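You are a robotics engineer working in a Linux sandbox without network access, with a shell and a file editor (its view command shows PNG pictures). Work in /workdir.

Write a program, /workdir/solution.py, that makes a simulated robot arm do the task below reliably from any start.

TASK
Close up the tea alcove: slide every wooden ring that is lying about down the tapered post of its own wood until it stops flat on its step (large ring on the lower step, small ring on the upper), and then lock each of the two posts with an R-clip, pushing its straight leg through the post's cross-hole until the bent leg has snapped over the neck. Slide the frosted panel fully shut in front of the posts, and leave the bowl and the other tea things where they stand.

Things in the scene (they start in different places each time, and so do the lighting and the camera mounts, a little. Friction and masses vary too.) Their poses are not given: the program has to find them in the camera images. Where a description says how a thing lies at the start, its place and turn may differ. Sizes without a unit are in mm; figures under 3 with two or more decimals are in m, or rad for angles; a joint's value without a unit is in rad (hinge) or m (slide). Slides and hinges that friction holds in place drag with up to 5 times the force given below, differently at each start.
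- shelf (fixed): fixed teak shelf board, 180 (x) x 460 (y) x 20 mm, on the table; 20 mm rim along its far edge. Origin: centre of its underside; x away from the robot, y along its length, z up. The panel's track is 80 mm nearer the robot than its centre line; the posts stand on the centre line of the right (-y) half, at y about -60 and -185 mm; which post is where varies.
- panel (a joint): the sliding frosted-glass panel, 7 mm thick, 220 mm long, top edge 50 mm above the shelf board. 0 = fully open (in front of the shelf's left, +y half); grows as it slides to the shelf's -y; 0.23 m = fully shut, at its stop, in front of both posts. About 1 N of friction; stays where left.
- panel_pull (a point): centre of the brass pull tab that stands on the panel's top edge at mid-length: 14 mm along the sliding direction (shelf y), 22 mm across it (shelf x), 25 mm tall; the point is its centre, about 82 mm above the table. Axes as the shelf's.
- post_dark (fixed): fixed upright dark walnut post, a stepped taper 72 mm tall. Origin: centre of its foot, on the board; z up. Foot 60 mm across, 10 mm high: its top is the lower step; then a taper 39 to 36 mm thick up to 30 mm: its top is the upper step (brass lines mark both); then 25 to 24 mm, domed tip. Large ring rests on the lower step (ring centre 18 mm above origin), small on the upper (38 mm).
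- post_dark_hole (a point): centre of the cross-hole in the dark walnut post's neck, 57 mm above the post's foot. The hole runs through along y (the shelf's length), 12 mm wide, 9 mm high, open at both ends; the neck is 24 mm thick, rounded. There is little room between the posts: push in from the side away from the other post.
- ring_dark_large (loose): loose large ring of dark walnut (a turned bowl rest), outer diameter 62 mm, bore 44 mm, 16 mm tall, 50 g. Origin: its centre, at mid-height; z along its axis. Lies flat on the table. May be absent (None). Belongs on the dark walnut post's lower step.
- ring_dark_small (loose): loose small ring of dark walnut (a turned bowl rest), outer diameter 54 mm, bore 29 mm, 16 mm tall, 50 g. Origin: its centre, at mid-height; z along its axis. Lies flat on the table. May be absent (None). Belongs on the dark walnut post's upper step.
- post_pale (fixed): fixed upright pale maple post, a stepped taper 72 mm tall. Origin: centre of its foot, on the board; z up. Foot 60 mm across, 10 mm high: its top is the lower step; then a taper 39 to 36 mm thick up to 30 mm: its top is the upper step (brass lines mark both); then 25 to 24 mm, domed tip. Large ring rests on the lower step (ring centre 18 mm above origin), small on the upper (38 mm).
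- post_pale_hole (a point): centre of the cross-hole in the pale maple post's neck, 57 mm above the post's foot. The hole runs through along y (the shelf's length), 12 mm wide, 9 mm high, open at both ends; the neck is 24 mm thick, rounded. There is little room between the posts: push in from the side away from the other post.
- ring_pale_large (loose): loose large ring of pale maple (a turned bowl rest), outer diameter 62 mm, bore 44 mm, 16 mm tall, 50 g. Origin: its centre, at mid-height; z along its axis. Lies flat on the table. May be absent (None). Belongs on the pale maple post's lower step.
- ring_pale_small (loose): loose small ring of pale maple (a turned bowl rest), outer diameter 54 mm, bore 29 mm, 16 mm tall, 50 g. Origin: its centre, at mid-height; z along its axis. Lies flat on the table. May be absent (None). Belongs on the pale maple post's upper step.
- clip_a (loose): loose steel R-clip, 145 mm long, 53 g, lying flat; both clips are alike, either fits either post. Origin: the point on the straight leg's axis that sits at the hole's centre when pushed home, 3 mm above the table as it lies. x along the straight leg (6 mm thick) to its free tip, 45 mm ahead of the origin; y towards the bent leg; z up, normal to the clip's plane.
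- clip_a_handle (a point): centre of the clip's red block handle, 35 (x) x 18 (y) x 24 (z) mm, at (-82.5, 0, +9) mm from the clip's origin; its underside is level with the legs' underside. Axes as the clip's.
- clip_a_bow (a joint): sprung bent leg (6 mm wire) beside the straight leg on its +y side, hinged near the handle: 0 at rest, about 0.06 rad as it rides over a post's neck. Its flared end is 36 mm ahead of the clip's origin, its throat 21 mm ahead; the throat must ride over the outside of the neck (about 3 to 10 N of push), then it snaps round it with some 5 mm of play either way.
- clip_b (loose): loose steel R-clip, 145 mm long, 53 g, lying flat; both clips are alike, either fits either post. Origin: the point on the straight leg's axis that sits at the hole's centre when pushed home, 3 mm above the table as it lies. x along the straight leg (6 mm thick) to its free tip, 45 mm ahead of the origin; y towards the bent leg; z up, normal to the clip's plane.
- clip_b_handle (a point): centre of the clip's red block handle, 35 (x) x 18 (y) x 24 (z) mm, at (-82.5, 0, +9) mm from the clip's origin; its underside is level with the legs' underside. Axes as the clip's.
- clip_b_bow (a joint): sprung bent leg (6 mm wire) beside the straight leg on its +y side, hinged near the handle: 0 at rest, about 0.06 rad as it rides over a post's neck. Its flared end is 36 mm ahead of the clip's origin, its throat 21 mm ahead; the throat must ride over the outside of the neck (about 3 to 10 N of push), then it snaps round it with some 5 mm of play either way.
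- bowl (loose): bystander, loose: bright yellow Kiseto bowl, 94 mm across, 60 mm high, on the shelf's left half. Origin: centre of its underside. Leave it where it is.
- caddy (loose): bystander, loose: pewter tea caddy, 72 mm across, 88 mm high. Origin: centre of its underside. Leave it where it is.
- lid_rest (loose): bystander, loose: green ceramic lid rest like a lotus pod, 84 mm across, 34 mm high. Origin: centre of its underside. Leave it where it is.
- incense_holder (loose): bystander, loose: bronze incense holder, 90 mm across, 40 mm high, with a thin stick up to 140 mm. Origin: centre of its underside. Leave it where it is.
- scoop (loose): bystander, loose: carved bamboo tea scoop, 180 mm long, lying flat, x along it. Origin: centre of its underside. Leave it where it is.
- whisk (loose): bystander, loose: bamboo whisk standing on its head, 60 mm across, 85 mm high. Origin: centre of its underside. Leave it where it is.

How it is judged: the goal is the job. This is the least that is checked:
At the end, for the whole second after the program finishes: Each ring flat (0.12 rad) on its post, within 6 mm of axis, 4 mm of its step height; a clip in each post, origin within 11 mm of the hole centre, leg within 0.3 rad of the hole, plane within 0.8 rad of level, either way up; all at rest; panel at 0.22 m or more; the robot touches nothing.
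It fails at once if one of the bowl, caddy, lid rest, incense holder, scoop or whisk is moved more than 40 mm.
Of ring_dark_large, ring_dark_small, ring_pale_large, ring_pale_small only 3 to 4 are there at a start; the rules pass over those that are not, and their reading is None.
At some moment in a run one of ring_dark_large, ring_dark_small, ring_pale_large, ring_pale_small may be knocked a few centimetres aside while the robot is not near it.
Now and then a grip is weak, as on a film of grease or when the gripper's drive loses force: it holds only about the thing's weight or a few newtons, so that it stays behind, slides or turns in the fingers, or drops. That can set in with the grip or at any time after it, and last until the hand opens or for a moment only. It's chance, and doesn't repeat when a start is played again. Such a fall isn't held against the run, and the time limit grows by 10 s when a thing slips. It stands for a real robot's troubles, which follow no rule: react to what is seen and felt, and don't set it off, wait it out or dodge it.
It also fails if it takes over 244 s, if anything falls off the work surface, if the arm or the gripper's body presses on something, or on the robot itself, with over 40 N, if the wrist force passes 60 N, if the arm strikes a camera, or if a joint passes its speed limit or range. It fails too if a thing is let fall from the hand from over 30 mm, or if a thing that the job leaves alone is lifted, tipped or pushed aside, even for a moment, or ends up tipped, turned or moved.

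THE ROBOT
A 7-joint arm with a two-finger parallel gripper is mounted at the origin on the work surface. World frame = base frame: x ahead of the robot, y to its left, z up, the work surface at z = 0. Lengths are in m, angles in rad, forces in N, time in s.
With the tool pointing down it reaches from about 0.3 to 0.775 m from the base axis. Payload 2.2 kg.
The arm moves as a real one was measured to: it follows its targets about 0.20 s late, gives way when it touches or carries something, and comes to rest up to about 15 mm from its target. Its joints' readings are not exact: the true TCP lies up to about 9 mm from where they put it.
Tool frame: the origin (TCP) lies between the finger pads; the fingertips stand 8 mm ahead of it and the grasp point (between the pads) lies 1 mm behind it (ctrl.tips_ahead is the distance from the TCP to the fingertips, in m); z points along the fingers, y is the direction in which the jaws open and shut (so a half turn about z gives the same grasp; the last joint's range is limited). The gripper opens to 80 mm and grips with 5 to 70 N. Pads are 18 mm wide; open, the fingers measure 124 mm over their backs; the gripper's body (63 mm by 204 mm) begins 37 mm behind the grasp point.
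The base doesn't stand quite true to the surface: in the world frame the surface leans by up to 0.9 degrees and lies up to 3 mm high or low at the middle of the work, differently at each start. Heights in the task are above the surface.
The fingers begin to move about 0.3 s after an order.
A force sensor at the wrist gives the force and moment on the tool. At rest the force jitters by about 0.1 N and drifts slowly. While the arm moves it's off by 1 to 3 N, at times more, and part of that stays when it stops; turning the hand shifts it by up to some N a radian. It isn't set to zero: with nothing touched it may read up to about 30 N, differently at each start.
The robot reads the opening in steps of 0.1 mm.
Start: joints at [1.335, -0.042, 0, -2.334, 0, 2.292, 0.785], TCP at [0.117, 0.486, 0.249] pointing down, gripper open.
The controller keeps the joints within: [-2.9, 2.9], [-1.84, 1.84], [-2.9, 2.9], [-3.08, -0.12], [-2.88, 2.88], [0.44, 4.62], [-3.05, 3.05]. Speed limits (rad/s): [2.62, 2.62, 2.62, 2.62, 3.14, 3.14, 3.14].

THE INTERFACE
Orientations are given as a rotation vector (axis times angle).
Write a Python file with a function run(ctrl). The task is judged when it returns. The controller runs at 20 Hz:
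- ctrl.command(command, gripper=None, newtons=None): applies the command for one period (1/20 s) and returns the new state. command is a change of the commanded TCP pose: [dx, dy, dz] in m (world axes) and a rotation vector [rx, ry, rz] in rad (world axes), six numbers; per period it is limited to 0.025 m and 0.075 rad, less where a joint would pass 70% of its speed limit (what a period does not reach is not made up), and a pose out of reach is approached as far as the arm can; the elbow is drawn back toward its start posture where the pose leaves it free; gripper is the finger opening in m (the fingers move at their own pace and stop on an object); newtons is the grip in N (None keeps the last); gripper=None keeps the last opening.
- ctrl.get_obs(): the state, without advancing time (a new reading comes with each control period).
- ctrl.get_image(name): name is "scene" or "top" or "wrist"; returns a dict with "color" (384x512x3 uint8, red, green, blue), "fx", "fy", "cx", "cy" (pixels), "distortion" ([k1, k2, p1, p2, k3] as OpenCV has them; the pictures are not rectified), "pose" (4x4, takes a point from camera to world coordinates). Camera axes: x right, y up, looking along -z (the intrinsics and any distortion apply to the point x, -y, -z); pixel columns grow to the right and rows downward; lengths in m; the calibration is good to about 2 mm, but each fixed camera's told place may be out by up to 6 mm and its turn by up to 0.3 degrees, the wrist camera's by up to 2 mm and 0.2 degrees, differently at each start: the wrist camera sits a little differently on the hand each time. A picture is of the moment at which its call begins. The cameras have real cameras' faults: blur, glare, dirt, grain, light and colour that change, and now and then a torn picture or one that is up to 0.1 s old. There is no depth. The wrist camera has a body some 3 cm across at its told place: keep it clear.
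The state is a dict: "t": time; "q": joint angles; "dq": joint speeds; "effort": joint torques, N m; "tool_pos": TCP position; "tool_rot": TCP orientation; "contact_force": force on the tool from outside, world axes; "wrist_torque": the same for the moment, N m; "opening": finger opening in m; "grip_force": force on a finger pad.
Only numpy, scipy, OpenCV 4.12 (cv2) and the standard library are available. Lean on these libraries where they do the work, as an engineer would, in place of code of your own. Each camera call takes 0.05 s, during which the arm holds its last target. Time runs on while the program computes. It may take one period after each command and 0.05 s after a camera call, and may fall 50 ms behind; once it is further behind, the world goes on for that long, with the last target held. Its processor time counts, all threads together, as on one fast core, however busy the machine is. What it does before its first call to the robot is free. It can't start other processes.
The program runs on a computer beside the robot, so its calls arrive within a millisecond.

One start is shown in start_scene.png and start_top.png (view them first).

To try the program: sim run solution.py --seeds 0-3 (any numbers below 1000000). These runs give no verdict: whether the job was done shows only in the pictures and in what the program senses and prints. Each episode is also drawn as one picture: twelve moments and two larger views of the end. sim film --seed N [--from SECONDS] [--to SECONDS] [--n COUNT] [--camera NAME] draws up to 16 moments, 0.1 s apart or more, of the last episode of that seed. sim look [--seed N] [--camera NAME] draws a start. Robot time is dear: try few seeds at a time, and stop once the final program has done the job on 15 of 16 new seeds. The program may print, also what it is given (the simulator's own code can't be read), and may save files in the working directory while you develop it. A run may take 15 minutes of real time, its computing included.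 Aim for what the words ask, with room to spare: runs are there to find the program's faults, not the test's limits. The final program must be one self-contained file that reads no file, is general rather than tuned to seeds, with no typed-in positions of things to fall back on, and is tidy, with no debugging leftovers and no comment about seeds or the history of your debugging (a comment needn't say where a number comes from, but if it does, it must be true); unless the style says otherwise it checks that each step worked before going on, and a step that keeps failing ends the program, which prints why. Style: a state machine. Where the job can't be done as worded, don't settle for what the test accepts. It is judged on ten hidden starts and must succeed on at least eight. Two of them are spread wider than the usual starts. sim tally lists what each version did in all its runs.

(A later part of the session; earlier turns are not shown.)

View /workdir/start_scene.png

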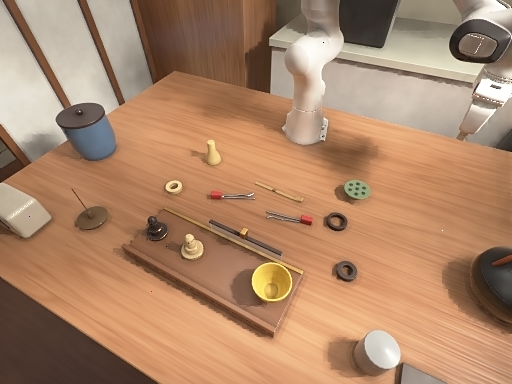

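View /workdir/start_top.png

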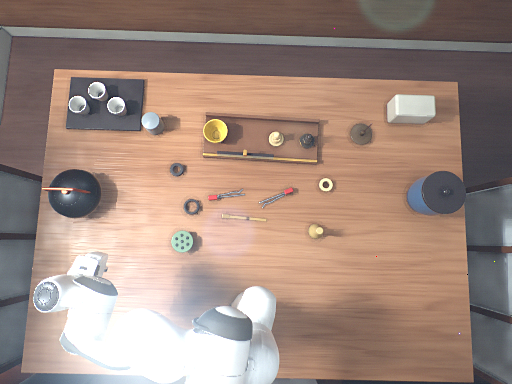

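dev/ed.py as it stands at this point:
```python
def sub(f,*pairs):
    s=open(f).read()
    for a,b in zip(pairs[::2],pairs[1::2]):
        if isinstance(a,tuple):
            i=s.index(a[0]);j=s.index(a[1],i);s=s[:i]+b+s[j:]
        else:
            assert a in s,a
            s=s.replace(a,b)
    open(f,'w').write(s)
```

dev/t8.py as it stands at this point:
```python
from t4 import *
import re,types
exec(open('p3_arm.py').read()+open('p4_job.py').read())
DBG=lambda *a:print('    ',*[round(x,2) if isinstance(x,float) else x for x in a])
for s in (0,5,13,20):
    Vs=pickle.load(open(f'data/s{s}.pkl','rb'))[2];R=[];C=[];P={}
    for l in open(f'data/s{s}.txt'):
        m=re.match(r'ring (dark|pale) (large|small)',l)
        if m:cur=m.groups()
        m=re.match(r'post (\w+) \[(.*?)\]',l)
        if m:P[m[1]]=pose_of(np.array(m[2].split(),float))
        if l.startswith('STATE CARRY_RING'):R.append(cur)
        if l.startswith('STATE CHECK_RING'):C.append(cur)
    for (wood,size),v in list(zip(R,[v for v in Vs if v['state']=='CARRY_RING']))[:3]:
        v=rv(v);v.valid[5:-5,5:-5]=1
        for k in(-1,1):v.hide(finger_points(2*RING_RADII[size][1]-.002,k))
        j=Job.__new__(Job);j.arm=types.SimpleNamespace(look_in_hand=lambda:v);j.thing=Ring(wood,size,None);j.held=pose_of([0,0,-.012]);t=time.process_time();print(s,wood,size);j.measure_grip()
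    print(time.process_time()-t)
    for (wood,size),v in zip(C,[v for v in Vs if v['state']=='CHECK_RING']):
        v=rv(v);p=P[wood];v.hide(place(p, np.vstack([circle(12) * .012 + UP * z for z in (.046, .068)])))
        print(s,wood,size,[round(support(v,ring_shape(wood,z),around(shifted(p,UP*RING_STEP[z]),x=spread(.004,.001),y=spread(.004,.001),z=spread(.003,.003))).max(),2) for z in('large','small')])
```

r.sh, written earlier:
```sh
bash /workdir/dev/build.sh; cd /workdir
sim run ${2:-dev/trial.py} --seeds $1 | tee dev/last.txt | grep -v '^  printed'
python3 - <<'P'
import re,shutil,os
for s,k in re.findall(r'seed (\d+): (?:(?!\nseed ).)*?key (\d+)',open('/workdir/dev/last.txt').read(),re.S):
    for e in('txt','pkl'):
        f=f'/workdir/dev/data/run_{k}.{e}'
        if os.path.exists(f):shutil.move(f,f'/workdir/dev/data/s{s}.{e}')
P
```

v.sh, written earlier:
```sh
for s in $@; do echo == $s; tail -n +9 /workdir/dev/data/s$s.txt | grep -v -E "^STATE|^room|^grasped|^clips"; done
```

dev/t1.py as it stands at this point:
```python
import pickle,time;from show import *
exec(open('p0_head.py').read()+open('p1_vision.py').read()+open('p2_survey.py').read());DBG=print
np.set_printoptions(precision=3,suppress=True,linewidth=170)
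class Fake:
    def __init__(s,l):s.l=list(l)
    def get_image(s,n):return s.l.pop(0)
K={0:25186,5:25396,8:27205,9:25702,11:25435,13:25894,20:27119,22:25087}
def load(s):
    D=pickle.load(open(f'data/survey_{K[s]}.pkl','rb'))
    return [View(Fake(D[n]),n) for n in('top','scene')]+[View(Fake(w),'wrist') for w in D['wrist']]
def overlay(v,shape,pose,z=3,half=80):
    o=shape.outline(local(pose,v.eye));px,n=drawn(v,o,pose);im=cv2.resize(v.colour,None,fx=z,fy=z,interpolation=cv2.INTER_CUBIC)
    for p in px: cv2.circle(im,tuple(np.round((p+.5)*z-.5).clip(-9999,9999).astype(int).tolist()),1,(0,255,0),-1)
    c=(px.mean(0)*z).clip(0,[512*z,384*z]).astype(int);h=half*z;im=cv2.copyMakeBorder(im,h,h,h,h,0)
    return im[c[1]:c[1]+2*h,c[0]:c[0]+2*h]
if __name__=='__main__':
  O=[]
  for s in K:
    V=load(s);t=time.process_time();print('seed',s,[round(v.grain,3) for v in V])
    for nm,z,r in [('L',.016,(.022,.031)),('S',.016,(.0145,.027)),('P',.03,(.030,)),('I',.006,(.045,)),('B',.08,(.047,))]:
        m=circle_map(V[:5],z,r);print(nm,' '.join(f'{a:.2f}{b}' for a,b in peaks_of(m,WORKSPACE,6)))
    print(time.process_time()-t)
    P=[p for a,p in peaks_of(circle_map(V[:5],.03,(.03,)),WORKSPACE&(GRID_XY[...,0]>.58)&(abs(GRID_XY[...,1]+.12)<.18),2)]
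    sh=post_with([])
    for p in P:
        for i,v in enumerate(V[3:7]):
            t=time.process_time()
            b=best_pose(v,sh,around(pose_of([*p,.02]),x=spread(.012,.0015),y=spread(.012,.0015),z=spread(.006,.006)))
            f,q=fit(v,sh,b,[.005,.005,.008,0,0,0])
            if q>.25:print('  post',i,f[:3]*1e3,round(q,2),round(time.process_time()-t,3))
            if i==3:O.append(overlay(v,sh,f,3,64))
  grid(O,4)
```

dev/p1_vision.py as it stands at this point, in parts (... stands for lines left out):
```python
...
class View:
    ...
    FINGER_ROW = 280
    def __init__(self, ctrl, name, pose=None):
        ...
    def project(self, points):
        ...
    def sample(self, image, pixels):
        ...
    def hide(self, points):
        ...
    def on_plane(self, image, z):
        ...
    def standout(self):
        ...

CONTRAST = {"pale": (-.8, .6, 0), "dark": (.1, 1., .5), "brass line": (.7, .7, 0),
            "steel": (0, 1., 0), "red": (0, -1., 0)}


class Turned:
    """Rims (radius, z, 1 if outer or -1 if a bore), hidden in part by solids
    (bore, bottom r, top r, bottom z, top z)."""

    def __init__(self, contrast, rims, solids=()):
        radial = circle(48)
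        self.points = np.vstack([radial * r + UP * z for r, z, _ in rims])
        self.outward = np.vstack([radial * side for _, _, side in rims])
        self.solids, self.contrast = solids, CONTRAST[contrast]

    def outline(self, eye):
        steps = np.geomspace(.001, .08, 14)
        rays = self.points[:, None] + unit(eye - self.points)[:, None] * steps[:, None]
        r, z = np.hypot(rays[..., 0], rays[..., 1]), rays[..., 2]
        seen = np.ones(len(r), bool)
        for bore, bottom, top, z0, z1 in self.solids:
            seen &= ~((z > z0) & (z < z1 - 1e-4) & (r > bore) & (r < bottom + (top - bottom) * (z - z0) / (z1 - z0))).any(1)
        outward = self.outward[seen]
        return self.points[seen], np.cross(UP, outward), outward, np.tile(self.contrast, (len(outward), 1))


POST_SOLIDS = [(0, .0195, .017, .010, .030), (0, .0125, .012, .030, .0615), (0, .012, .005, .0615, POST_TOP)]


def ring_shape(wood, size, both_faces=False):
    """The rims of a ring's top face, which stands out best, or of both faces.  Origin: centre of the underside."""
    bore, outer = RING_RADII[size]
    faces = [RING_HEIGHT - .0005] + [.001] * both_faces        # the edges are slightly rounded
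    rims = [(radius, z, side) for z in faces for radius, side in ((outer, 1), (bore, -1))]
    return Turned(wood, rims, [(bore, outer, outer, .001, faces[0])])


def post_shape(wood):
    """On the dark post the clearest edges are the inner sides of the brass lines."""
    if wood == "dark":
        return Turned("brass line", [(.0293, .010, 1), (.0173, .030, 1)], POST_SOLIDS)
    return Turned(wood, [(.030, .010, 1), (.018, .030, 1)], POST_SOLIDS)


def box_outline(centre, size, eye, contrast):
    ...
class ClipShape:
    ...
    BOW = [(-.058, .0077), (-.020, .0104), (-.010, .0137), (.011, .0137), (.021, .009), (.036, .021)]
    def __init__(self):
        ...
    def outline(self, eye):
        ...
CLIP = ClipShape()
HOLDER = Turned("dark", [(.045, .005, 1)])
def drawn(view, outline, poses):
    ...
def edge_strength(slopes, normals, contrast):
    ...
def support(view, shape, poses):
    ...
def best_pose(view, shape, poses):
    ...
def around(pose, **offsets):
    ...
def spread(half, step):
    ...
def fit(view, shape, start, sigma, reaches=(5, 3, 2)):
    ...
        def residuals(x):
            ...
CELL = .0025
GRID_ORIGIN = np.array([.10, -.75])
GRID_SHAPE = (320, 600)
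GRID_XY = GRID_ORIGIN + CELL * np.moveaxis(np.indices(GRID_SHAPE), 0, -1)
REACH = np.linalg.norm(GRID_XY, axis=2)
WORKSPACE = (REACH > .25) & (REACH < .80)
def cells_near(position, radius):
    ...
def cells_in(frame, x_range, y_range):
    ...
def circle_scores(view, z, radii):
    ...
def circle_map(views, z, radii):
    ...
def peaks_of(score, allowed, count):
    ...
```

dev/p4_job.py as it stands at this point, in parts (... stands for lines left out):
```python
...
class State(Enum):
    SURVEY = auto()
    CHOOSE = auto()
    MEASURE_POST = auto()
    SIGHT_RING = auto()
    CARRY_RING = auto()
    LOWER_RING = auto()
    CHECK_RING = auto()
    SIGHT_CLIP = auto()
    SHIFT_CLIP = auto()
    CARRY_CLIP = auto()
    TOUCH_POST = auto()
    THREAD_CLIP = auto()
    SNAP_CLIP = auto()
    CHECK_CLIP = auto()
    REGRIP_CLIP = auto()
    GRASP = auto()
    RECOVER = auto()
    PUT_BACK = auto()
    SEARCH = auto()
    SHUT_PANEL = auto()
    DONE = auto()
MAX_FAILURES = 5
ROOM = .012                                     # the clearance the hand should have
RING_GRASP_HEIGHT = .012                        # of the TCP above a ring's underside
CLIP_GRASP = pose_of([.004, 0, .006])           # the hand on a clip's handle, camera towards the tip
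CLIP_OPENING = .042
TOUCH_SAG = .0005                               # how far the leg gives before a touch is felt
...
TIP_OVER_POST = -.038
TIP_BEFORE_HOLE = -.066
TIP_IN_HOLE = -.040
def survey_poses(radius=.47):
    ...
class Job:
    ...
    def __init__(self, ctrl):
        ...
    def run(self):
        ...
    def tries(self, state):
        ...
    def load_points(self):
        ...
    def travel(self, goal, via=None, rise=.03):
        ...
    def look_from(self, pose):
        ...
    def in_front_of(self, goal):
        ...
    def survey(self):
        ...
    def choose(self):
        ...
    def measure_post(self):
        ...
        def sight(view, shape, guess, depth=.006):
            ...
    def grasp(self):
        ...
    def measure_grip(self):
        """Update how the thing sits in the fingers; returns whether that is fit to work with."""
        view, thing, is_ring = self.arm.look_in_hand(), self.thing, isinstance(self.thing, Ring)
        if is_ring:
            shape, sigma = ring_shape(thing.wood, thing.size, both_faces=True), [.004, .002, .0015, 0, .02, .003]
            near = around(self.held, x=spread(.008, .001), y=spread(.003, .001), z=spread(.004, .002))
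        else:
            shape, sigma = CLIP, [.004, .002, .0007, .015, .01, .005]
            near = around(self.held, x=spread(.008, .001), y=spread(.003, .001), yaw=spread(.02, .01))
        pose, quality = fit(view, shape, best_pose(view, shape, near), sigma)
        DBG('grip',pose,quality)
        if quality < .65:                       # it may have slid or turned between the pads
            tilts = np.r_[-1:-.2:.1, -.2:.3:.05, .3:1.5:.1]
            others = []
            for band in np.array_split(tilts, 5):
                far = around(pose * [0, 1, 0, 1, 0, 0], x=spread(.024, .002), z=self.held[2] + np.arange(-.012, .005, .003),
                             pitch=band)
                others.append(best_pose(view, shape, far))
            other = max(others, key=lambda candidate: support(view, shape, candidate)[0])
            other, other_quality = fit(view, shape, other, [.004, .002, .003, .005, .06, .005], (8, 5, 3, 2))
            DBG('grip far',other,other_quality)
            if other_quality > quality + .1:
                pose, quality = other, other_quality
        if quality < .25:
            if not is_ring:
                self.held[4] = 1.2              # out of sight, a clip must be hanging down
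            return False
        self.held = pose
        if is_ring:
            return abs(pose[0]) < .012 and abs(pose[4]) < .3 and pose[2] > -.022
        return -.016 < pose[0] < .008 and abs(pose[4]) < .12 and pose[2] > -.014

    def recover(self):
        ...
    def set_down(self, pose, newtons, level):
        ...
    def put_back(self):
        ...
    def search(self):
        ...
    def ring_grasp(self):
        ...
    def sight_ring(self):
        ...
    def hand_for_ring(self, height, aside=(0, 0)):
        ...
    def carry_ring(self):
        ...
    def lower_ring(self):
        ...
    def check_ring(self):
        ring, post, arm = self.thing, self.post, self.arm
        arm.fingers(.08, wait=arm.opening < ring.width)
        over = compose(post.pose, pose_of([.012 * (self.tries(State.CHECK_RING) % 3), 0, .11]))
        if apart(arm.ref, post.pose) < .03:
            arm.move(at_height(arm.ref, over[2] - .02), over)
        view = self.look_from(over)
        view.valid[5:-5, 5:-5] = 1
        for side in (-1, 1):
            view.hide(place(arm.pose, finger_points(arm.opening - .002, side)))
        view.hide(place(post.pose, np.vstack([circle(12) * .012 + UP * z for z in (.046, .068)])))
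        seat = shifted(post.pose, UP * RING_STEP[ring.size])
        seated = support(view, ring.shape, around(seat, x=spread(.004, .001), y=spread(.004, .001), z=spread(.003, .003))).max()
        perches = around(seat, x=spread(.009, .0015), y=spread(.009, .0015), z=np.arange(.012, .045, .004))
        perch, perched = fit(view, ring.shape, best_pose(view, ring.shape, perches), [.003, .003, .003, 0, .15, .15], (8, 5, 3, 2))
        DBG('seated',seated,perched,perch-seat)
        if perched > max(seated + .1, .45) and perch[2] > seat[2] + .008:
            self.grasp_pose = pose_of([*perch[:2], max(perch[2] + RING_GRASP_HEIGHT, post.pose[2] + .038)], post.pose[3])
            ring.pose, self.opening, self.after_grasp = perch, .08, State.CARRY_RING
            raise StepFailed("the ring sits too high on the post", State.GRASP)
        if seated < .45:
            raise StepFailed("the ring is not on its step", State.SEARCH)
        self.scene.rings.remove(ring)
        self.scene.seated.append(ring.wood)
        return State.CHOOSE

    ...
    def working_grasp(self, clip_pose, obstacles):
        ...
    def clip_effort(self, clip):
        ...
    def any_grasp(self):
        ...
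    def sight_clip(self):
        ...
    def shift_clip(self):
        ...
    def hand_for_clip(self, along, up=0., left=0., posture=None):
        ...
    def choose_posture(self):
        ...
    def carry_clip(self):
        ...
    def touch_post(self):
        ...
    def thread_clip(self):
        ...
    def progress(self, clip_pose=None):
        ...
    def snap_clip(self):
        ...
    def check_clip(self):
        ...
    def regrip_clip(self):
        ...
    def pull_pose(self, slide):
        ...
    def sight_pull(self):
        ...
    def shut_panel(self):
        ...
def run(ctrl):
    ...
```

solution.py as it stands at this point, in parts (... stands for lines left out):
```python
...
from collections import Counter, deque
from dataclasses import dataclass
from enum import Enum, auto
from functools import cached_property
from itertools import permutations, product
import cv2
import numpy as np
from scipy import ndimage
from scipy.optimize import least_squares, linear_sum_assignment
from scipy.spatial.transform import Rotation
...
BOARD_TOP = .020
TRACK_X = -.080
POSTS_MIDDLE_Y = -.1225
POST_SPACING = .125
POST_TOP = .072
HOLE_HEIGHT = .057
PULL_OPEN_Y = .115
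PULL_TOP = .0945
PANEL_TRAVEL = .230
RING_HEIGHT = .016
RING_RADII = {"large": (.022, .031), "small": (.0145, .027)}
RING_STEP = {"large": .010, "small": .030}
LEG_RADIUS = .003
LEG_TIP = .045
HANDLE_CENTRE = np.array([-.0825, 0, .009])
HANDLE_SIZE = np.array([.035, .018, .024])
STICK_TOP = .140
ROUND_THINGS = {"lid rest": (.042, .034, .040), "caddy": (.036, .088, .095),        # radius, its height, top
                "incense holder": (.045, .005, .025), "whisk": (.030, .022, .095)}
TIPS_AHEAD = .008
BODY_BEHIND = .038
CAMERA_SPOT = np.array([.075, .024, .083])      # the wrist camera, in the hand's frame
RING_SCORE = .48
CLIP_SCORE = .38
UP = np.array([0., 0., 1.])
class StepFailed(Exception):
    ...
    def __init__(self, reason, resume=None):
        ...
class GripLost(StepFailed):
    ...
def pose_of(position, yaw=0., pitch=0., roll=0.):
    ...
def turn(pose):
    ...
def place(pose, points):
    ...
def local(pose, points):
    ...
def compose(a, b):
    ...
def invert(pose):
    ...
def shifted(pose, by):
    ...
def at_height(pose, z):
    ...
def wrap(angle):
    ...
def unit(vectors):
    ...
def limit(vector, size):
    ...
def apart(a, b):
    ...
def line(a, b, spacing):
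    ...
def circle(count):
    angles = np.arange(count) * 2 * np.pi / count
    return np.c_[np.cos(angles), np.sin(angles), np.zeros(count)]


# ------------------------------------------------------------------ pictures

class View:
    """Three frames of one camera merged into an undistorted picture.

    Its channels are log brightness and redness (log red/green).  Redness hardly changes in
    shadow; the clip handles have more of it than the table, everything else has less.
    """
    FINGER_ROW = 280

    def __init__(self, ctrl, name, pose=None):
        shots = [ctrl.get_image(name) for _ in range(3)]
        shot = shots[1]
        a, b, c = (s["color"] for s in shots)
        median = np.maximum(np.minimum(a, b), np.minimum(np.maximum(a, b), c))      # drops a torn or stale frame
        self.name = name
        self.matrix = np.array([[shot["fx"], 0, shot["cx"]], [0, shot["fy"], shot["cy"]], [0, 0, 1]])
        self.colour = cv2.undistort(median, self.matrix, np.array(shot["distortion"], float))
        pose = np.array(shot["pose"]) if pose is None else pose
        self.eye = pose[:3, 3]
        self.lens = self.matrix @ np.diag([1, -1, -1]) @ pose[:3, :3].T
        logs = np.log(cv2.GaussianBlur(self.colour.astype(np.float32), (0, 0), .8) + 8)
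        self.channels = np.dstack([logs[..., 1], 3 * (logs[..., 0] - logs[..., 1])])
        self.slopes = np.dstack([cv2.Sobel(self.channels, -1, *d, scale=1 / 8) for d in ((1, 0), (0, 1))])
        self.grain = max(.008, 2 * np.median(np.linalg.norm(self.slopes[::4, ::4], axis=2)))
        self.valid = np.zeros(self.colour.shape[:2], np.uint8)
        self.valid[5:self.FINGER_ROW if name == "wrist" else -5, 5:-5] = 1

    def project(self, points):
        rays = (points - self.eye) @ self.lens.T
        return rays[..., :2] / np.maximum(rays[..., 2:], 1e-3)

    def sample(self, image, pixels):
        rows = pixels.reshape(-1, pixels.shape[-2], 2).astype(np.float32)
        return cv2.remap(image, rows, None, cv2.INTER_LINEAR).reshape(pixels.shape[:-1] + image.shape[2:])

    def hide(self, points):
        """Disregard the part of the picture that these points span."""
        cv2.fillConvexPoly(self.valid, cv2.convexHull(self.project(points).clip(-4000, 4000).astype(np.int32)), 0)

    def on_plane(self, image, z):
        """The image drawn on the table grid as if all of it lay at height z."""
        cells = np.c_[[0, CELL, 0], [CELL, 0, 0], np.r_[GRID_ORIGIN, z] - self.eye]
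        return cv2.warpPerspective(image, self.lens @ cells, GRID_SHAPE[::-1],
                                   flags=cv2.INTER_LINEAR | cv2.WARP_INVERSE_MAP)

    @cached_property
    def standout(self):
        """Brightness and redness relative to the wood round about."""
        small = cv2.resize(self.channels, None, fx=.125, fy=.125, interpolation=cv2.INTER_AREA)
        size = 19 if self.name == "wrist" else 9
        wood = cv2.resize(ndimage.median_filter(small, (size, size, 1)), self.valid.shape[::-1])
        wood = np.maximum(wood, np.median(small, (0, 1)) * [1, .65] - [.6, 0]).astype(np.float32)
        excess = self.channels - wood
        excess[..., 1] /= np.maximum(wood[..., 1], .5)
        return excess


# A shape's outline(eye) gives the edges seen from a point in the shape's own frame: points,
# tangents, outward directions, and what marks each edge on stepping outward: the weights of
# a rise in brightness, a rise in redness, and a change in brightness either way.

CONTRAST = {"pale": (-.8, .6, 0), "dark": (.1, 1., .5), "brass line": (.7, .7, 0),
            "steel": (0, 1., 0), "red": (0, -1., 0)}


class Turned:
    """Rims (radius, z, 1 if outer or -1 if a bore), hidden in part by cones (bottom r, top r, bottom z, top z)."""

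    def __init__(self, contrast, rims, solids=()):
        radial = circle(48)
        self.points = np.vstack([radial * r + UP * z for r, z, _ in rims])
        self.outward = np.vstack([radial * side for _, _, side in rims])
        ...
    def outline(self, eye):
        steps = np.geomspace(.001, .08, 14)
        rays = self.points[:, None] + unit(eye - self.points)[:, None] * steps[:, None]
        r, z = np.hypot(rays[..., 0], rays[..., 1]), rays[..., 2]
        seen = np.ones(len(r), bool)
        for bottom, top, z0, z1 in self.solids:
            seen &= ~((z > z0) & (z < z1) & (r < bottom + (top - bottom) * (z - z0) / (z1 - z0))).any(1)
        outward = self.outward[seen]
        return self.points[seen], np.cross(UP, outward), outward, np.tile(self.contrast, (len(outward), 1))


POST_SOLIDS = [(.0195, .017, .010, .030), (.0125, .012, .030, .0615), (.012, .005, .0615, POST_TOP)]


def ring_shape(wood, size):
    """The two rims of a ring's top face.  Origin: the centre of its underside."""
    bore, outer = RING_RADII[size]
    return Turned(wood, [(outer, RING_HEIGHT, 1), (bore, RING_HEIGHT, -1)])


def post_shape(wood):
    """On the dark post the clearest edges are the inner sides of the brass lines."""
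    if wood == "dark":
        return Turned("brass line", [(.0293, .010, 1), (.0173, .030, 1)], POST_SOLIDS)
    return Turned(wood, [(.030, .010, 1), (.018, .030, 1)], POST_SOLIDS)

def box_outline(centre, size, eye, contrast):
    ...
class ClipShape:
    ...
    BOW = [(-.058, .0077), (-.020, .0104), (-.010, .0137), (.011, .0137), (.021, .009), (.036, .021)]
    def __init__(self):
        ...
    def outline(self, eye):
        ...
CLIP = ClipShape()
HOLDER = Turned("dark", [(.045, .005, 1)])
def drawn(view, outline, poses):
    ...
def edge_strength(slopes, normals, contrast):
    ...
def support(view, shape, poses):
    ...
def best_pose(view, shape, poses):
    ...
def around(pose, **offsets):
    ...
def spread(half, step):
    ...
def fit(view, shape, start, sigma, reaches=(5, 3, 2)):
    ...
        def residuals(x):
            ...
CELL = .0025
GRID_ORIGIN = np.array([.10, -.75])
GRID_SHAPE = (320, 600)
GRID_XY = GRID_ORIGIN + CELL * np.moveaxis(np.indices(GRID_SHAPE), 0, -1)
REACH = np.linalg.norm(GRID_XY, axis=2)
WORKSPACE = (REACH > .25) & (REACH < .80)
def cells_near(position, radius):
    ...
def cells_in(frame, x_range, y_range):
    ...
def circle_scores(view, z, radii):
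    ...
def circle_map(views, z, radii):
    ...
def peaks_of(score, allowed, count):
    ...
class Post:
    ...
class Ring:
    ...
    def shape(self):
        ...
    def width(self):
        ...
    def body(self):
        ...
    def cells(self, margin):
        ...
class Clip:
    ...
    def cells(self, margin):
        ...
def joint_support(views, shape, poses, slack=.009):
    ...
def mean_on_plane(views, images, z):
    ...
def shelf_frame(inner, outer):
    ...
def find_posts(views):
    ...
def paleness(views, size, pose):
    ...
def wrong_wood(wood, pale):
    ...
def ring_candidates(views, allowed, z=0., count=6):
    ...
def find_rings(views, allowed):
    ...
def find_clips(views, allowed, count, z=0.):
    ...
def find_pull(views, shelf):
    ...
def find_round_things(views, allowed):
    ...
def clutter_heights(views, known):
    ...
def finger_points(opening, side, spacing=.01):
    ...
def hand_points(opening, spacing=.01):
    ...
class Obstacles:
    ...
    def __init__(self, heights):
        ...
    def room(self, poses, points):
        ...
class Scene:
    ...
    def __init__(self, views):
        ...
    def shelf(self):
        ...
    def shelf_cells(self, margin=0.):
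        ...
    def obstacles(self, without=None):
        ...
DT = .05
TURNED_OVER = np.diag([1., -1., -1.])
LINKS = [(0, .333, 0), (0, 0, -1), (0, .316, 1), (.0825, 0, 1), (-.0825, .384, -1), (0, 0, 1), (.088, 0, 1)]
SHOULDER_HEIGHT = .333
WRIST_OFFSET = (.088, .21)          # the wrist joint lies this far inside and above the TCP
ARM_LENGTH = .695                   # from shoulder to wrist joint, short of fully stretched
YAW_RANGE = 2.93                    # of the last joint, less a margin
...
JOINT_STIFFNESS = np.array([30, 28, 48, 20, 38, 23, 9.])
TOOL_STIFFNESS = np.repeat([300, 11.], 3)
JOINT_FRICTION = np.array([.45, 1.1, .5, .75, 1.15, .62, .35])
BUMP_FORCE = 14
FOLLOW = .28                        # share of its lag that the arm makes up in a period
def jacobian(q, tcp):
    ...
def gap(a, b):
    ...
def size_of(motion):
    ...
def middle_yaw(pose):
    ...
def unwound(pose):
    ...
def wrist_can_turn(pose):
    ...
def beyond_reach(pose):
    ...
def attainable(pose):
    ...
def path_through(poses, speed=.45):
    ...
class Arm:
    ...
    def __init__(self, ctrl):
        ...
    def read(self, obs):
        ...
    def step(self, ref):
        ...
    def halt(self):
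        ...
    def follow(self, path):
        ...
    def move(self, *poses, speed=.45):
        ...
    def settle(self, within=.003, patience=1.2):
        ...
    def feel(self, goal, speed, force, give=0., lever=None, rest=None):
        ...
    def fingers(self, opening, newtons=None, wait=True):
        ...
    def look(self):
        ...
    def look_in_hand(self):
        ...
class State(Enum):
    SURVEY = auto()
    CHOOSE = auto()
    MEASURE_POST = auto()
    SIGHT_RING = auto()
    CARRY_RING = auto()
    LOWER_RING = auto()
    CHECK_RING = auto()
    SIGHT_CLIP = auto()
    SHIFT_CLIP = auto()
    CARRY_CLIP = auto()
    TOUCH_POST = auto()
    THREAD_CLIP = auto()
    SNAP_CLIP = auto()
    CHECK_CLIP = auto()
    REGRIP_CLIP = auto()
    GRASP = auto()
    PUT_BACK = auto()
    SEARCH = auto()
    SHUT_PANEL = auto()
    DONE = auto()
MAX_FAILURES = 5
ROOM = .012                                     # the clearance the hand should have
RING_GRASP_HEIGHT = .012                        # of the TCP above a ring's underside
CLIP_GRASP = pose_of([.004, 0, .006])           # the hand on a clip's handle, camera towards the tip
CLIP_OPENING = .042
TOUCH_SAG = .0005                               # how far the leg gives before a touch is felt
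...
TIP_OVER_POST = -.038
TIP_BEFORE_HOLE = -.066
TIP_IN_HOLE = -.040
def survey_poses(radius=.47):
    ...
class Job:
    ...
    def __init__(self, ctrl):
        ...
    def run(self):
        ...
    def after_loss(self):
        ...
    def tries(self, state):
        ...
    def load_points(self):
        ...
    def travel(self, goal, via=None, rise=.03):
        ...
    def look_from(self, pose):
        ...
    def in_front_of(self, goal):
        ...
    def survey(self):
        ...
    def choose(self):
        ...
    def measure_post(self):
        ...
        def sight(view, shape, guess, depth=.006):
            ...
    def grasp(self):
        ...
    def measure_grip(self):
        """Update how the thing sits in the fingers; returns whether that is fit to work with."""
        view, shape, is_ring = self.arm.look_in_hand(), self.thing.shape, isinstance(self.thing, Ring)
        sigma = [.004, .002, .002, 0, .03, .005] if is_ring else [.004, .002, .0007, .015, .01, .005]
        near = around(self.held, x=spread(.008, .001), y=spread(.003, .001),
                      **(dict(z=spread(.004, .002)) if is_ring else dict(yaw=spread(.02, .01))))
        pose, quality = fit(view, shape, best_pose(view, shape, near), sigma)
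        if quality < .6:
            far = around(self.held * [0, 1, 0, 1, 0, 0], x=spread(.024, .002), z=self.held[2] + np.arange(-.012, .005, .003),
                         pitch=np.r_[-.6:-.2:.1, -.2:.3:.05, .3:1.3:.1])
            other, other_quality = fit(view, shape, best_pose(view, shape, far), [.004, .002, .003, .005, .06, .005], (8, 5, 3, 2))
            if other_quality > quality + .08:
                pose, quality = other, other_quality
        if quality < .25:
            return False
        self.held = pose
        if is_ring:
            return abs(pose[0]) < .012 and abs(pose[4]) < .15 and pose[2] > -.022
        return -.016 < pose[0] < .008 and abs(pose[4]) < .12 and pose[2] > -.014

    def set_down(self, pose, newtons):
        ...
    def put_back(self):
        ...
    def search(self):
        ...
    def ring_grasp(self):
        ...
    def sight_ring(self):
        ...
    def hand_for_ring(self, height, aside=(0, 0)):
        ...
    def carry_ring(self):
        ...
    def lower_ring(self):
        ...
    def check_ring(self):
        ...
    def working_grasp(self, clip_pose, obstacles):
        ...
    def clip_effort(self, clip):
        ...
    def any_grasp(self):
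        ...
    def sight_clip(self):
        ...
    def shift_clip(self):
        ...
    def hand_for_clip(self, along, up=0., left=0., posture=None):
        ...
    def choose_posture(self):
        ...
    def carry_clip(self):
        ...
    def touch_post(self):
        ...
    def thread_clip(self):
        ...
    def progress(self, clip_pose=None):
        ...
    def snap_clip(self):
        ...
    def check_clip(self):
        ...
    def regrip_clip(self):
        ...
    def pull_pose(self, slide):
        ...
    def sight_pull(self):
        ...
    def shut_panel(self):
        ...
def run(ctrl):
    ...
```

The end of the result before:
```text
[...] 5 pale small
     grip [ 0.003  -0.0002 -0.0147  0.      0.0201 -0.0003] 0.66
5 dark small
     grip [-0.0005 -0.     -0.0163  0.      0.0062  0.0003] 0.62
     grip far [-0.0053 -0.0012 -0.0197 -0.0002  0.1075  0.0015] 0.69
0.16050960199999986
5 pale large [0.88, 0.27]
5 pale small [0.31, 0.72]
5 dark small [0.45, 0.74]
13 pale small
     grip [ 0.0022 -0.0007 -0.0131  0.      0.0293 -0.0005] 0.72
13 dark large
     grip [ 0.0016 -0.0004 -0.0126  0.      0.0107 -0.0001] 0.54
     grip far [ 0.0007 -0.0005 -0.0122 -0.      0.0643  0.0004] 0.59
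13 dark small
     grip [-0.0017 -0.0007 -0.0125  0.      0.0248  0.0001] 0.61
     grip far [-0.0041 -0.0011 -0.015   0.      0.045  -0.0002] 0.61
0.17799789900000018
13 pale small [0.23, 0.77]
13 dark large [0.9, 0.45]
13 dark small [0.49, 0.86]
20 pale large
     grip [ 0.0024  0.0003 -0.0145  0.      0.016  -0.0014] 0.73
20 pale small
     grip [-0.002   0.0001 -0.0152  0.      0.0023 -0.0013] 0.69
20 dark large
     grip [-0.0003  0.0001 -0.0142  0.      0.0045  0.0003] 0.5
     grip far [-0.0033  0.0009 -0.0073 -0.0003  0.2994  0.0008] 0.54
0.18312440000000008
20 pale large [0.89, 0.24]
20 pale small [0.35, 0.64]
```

```bash
cd /workdir/dev; python3 - <<'E'
from ed import sub
sub('p1_vision.py',('def ring_shape','def post_shape'),'''def ring_shape(wood, size):
    """The two rims of a ring's top face, which stands out best.  Origin: the centre of its underside."""
    bore, outer = RING_RADII[size]
    return Turned(wood, [(outer, RING_HEIGHT - .0005, 1), (bore, RING_HEIGHT - .0005, -1)])


''',"for bore, bottom, top, z0, z1 in","for bottom, top, z0, z1 in","(z < z1 - 1e-4) & (r > bore) & ","(z < z1) & ",
"[(0, .0195, .017, .010, .030), (0, .0125, .012, .030, .0615), (0, .012, .005, .0615, POST_TOP)]","[(.0195, .017, .010, .030), (.0125, .012, .030, .0615), (.012, .005, .0615, POST_TOP)]",
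"by solids\n    (bore, bottom r,","by cones (bottom r,")
sub('p4_job.py',"view, thing, is_ring = self.arm.look_in_hand(), self.thing, isinstance(self.thing, Ring)","view, shape, is_ring = self.arm.look_in_hand(), self.thing.shape, isinstance(self.thing, Ring)",
"shape, sigma = ring_shape(thing.wood, thing.size, both_faces=True), [","sigma = [","shape, sigma = CLIP, [","sigma = [","if quality < .65:   ","if quality < .68:   ",
"if seated < .45:","if seated < .52 - .03 * self.tries(State.CHECK_RING):")
E
python3 t8.py | grep -B1 "grip far"; time bash r.sh 20,17,19,11; bash v.sh 20 17 19 11 | grep -v -E "^higher|^ring|^seated"
```

```text
     grip [ 0.0077  0.0011 -0.0172  0.      0.0168  0.    ] 0.51
     grip far [ 0.0049 -0.0002 -0.0204 -0.0001  0.123   0.001 ] 0.81
seed 20: ran (163.24 s, 3.84 s of it while the program computed)
  peaks (forces smoothed over 0.04 s; joint_speed as a share of its limit): {'wrist_N': 17.87, 'joint_speed': 0.61}
    key 27119
    87.4 s, CARRY_CLIP: the clip has shifted in the fingers
    98.2 s, GRASP: the hand bumped into something
    Done after 161.9 s: rings seated, posts locked, panel shut.
seed 17: ran (129.27 s, 3.77 s of it while the program computed)
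  peaks (forces smoothed over 0.04 s; joint_speed as a share of its limit): {'wrist_N': 16.3, 'joint_speed': 0.59}
    key 26024
    31.5 s, MEASURE_POST: the pale post is not clearly seen
    Done after 127.9 s: rings seated, posts locked, panel shut.
seed 19: ran (117.55 s, 3.5 s of it while the program computed)
  peaks (forces smoothed over 0.04 s; joint_speed as a share of its limit): {'wrist_N': 16.0, 'joint_speed': 0.56}
    key 25671
    31.3 s, MEASURE_POST: the pale post is not clearly seen
    Done after 116.2 s: rings seated, posts locked, panel shut.
seed 11: ran (120.5 s, 3.3 s of it while the program computed)
  peaks (forces smoothed over 0.04 s; joint_speed as a share of its limit): {'wrist_N': 15.24, 'joint_speed': 0.55}
    key 25435
    43.0 s, MEASURE_POST: the pale post is not clearly seen
    44.0 s, MEASURE_POST: the pale post is not clearly seen
    Done after 119.1 s: rings seated, posts locked, panel shut.
seed 11 drawn, picture: /workdir/pics/film_49_11.png
seed 17 drawn, picture: /workdir/pics/film_49_17.png
seed 19 drawn, picture: /workdir/pics/film_49_19.png
seed 20 drawn, picture: /workdir/pics/film_49_20.png
4 run
== 20
holder 0.5036 0.6415 [-0.0029 -0.1341] [-0.0025 -0.13  ]
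post pale [ 0.6414 -0.2842  0.0286] [-0.0011  0.0058  0.0086] 0.7016
grip [ 0.0033  0.0008 -0.0137  0.     -0.0006 -0.0008] 0.7466
lowered False 0.0006 [-0.0008  0.0003]
grip [-0.0004  0.0005 -0.0145  0.     -0.0186 -0.0009] 0.7266
lowered True 0.0 [0.0005 0.    ]
post dark [ 0.6433 -0.1578  0.0284] [-0.0042  0.0072  0.0084] 0.6042
grip [-0.0009  0.0001 -0.0153  0.     -0.0086  0.001 ] 0.8652
lowered False 0.0003 [-0.0014  0.0003]
grip [-0.0009  0.0001 -0.0172  0.     -0.0239  0.0004] 0.887
lowered True -0.0018 [-0.0001  0.0008]
clip [ 0.4485  0.1657  0.0117  2.1275  0.0019 -0.004 ] [-0.0065  0.0032 -0.0003  0.0275  0.0019 -0.004 ] 0.9206
posture (0.0, (0, 0, 0), 0.2124784020914456) (0.0, (0, 0, 0), 0.2124784020914456)
grip [-0.002   0.0006 -0.0055  0.0295  0.0015  0.0003] 0.5134
grip far [-0.0041 -0.0006 -0.0101  0.0218  0.1849  0.0002] 0.848
!! 87.4 s, CARRY_CLIP: the clip has shifted in the fingers
clip [ 0.4513  0.1667  0.0128  2.1092 -0.001  -0.0097] [ 0.0028  0.0009 -0.0022 -0.0183 -0.001  -0.0097] 0.937
!! 98.2 s, GRASP: the hand bumped into something
posture (0.0, (0, 0, 0), 0.2124784020914456) (0.0, (0, 0, 0), 0.2124784020914456)
grip [-0.0014  0.0007 -0.0041  0.0105  0.0026 -0.0005] 0.7996
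grip [-0.0018  0.0006 -0.0045  0.01    0.0049 -0.0008] 0.8691
posture (0.0, (0, 0, 0), 0.2124784020914456) (0.0, (0, 0, 0), 0.2124784020914456)
hole lift 0.0032
grip [-0.0014  0.0005 -0.0047  0.0106  0.0077 -0.0013] 0.8785
thread False 0 -0.0398 [ 0.0052 -0.0006  0.0596]
snap False 0.0003
check clip [0.0006 0.0027 0.0004] [ 0.0354 -0.1723 -0.4051] 0.7761
clip [ 0.4927 -0.0817  0.0152  2.3292  0.0009 -0.0004] [-0.0023  0.0008  0.0032 -0.0108  0.0009 -0.0004] 0.924
any grasp 0.0265 [ 0.     -0.      0.008  -1.7708 -0.3     0.    ]
shift [-0.04 -0.04  0.    0.3   0.    0.  ]
clip [ 0.4555 -0.1311  0.0179  2.8081  0.0018  0.0057] [ 0.0028 -0.0094  0.0038  0.1789  0.0018  0.0057] 0.9229
posture (-0.009331197996474524, (-0.16, 0.035, -0.3), 0.002668802003525477) (-0.010298336154243658, (0, 0, 0), 0.001701663845756342)
grip [-0.      0.0009 -0.006  -0.0136  0.007  -0.0009] 0.925
grip [-0.0006  0.0012 -0.0063 -0.0147  0.0108 -0.0009] 0.842
posture (-0.010354496336694658, (-0.16, 0.035, -0.3), 0.0016455036633053425) (-0.01176849805569715, (0, 0, 0), 0.00023150194430285044)
hole lift 0.0025
grip [-0.0012  0.0007 -0.0065 -0.0079  0.0132 -0.0008] 0.891
thread False 0 -0.0403 [ 0.0042 -0.0013  0.0584]
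snap False 0.0001
check clip [-0.0014  0.003   0.0009] [ 0.0347 -0.1549 -0.4153] 0.7539
pull 0.015 0.4
panel True 0.2299
pull 0.231 0.4
!! Done after 161.9 s: rings seated, posts locked, panel shut.
== 17
holder 0.5602 0.4914 [-0.0201 -0.1243] [-0.0175 -0.1225]
post dark [ 0.6501 -0.3131  0.0211] [0.0001 0.0044 0.0011] 0.7146
grip [ 0.0041  0.0012 -0.0124  0.     -0.0052 -0.0004] 0.8236
lowered False 0.0005 [-0.      0.0005]
post pale [ 0.6555 -0.189   0.0255] [-0.002   0.001   0.0055] 0.434
!! 31.5 s, MEASURE_POST: the pale post is not clearly seen
post pale [ 0.6555 -0.1889  0.0259] [-0.002   0.0011  0.0059] 0.5031
grip [-0.0022  0.0004 -0.0143  0.      0.0038  0.0008] 0.8319
lowered False 0.0005 [-0.0006  0.0001]
grip [-0.0009  0.0008 -0.0119  0.      0.0032  0.0004] 0.8058
lowered True -0.0008 [ 0.001  -0.0004]
clip [ 0.4323  0.1707  0.0181  0.5859 -0.0007 -0.0002] [-0.0052  0.0007  0.0061 -0.0141 -0.0007 -0.0002] 0.9356
posture (0.0, (0, 0, 0), 0.20196981580005516) (0.0, (0, 0, 0), 0.20196981580005516)
grip [-0.0063  0.0012 -0.0058 -0.0069  0.0001 -0.0005] 0.6239
grip far [-0.0061  0.0013 -0.006  -0.0085  0.0471 -0.0004] 0.6188
grip [-0.006  -0.0002 -0.0058  0.0199  0.0024 -0.0005] 0.6628
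grip far [-0.0082 -0.0008 -0.0089  0.0222 -0.0105  0.0001] 0.7034
posture (0.0, (0, 0, 0), 0.20196981580005527) (0.0, (0, 0, 0), 0.20196981580005527)
hole lift -0.0036
grip [-0.0061 -0.0003 -0.0058  0.0213  0.0029 -0.0006] 0.7633
thread False 0 -0.0403 [ 0.0047 -0.0003  0.0536]
snap False 0.0003
check clip [ 0.0016  0.0029 -0.0008] [ 0.0632 -0.1646 -0.4332] 0.7124
clip [ 0.514  -0.0393  0.0172  2.152   0.0006  0.0062] [-0.006   0.0032  0.0052 -0.008   0.0006  0.0062] 0.9181
any grasp 0.015 [ 0.     -0.      0.008   1.3708  0.3     0.15  ]
shift [-0.06  0.04  0.    0.    0.    0.  ]
clip [ 0.4507 -0.0091  0.016   2.298   0.0023 -0.0073] [-0.0032 -0.0098  0.0022  0.146   0.0023 -0.0073] 0.914
posture (-0.009572553456625152, (-0.08, 0, 0), 0.0024274465433748492) (-0.013814955333576177, (0, 0, 0), 0.002249052855589736)
grip [-0.      0.002  -0.0057  0.0008 -0.0029 -0.0007] 0.7495
grip [-0.0005  0.0025 -0.0058 -0.0084 -0.0015 -0.0002] 0.6862
posture (-0.01083629126765194, (-0.16, 0, -0.3), 0.0011637087323480603) (-0.017277530819968686, (0, 0, 0), 0.00034800717011678546)
hole lift 0.0111
grip [-0.0004  0.0024 -0.0059  0.0001  0.     -0.0004] 0.6868
thread False 0 -0.0392 [0.0052 0.0005 0.0674]
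snap False 0.0001
check clip [-0.0033  0.0033  0.0022] [ 0.0166 -0.1651 -0.5052] 0.7694
pull 0.037 0.398
panel True 0.2316
pull 0.233 0.3908
!! Done after 127.9 s: rings seated, posts locked, panel shut.
== 19
holder 0.5232 0.5218 [ 0.0369 -0.1366] [ 0.035  -0.1175]
post dark [ 0.6667 -0.2663  0.0219] [-0.0058  0.0037  0.0019] 0.6151
grip [ 0.0006  0.0017 -0.0145  0.     -0.0154 -0.0003] 0.8372
lowered False -0.0002 [-0.0016  0.0014]
post pale [ 0.6795 -0.1395  0.0258] [-0.003   0.003   0.0058] 0.4458
!! 31.3 s, MEASURE_POST: the pale post is not clearly seen
post pale [ 0.6796 -0.1393  0.0258] [-0.0029  0.0032  0.0058] 0.4413
grip [-0.001   0.0014 -0.015   0.      0.0081  0.0003] 0.7532
lowered False -0.0 [-0.0017  0.0008]
grip [-0.0011  0.0018 -0.0134  0.     -0.0045  0.0004] 0.6675
grip far [-0.002   0.0016 -0.0141 -0.      0.015   0.0008] 0.6642
lowered False -0.0005 [-0.0001 -0.0005]
clip [ 0.4867 -0.1157  0.015   1.05    0.0023  0.0018] [-0.0058 -0.0007  0.003  -0.03    0.0023  0.0018] 0.9144
posture (0.0, (0, 0, 0), 0.21782937551014595) (0.0, (0, 0, 0), 0.21782937551014595)
grip [-0.0031  0.0025 -0.0055  0.0404  0.0041  0.0002] 0.6778
grip far [-0.0028  0.0026 -0.0024  0.039   0.0809 -0.0002] 0.6846
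grip [-0.0029  0.0021 -0.0058  0.05    0.0052 -0.0005] 0.7504
posture (0.0, (0, 0, 0), 0.2178293755101459) (0.0, (0, 0, 0), 0.2178293755101459)
hole lift -0.0005
grip [-0.0027  0.0024 -0.0057  0.0459  0.0055 -0.0014] 0.7921
thread False 0 -0.0407 [0.0043 0.0004 0.0564]
snap False 0.0003
check clip [0.0004 0.0026 0.0009] [ 0.0757 -0.1927 -0.4289] 0.732
clip [ 0.4517 -0.0751  0.0156  1.155   0.0011  0.0029] [ 0.0017 -0.0076  0.0036  0.015   0.0011  0.0029] 0.9354
posture (0.0, (-0.08, 0.035, -0.3), 0.014436994519482068) (-0.010266823282847809, (0, 0, 0), 0.001733176717152191)
grip [-0.0031  0.002  -0.0058  0.0017  0.0022 -0.0003] 0.8404
grip [-0.0037  0.0017 -0.006   0.0069  0.0038 -0.0005] 0.7325
posture (0.0, (0, 0.035, -0.3), 0.012070458730959343) (-0.01056126502762484, (0, 0, 0), 0.0014387349723751603)
hole lift 0.0001
grip [-0.003   0.0015 -0.0061  0.011   0.0036 -0.0004] 0.7204
thread False 0 -0.0389 [0.0061 0.0004 0.0563]
snap False 0.0006
check clip [-0.0036  0.0032  0.0005] [ 0.0185 -0.1719 -0.541 ] 0.6822
pull 0.025 0.4
panel True 0.2321
pull 0.231 0.3915
!! Done after 116.2 s: rings seated, posts locked, panel shut.
== 11
holder 0.5042 0.7105 [ 0.0333 -0.1975] [ 0.03 -0.19]
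post dark [ 0.6775 -0.1815  0.0208] [-0.      0.0035  0.0008] 0.6626
grip [ 0.0031  0.0008 -0.0132  0.      0.0025 -0.0005] 0.7896
lowered True 0.0006 [-0.001  -0.0001]
grip [-0.0016 -0.0001 -0.0161  0.     -0.0118 -0.0001] 0.7114
lowered False -0.0029 [0.0004 0.0003]
post pale [ 0.6882 -0.052   0.0229] [-0.0018  0.0055  0.0029] 0.3512
!! 43.0 s, MEASURE_POST: the pale post is not clearly seen
post pale [ 0.6882 -0.0513  0.0229] [-0.0018  0.0062  0.0029] 0.3592
!! 44.0 s, MEASURE_POST: the pale post is not clearly seen
post pale [ 0.6882 -0.0512  0.0233] [-0.0018  0.0063  0.0033] 0.3998
grip [-0.0028 -0.0003 -0.0169  0.     -0.0047  0.0007] 0.896
lowered True -0.0027 [-0.0017  0.0004]
clip [ 0.487  -0.1608  0.0139 -2.8661 -0.0005 -0.007 ] [ 0.002   0.0092  0.0019  0.0139 -0.0005 -0.007 ] 0.8945
posture (0.0, (0, 0, 0), 0.2811925917710059) (0.0, (0, 0, 0), 0.2811925917710059)
grip [-0.0025  0.0017 -0.0055  0.0144  0.0062  0.0008] 0.7204
grip [-0.0028  0.0015 -0.0056  0.0139  0.0109  0.0014] 0.7301
posture (0.0, (0, 0, 0), 0.28119259177100575) (0.0, (0, 0, 0), 0.28119259177100575)
hole lift 0.0029
grip [-0.0027  0.0013 -0.0059  0.0163  0.0155  0.0015] 0.7393
thread False 0 -0.0407 [ 0.0043 -0.      0.059 ]
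snap False 0.0007
check clip [-0.0003  0.003   0.0008] [-0.0117 -0.1653 -0.4233] 0.7639
clip [ 0.5305  0.1343  0.0122 -2.7851  0.0009  0.0019] [-0.002   0.0068  0.0002  0.0349  0.0009  0.0019] 0.88
posture (0.0, (0, 0, 0), 0.01832102435055958) (0.0, (0, 0, 0), 0.01832102435055958)
grip [-0.0015  0.0007 -0.0056  0.0123  0.0014 -0.0003] 0.8388
grip [-0.0012  0.0009 -0.0061  0.0061  0.0029 -0.0007] 0.7991
posture (0.0, (0, 0, 0), 0.014965235723057002) (0.0, (0, 0, 0), 0.014965235723057002)
hole lift 0.0123
grip [-0.0012  0.0011 -0.0065  0.0031  0.0066 -0.0007] 0.8035
thread False 0 -0.04 [ 0.0048 -0.0001  0.0687]
snap False 0.0003
check clip [-0.0029  0.0028  0.0032] [ 0.0505 -0.1742 -0.4387] 0.7767
pull 0.029 0.3357
panel True 0.2294
pull 0.231 0.3414
!! Done after 119.1 s: rings seated, posts locked, panel shut.

real	4m22.766s
user	0m0.064s
sys	0m0.030s
```

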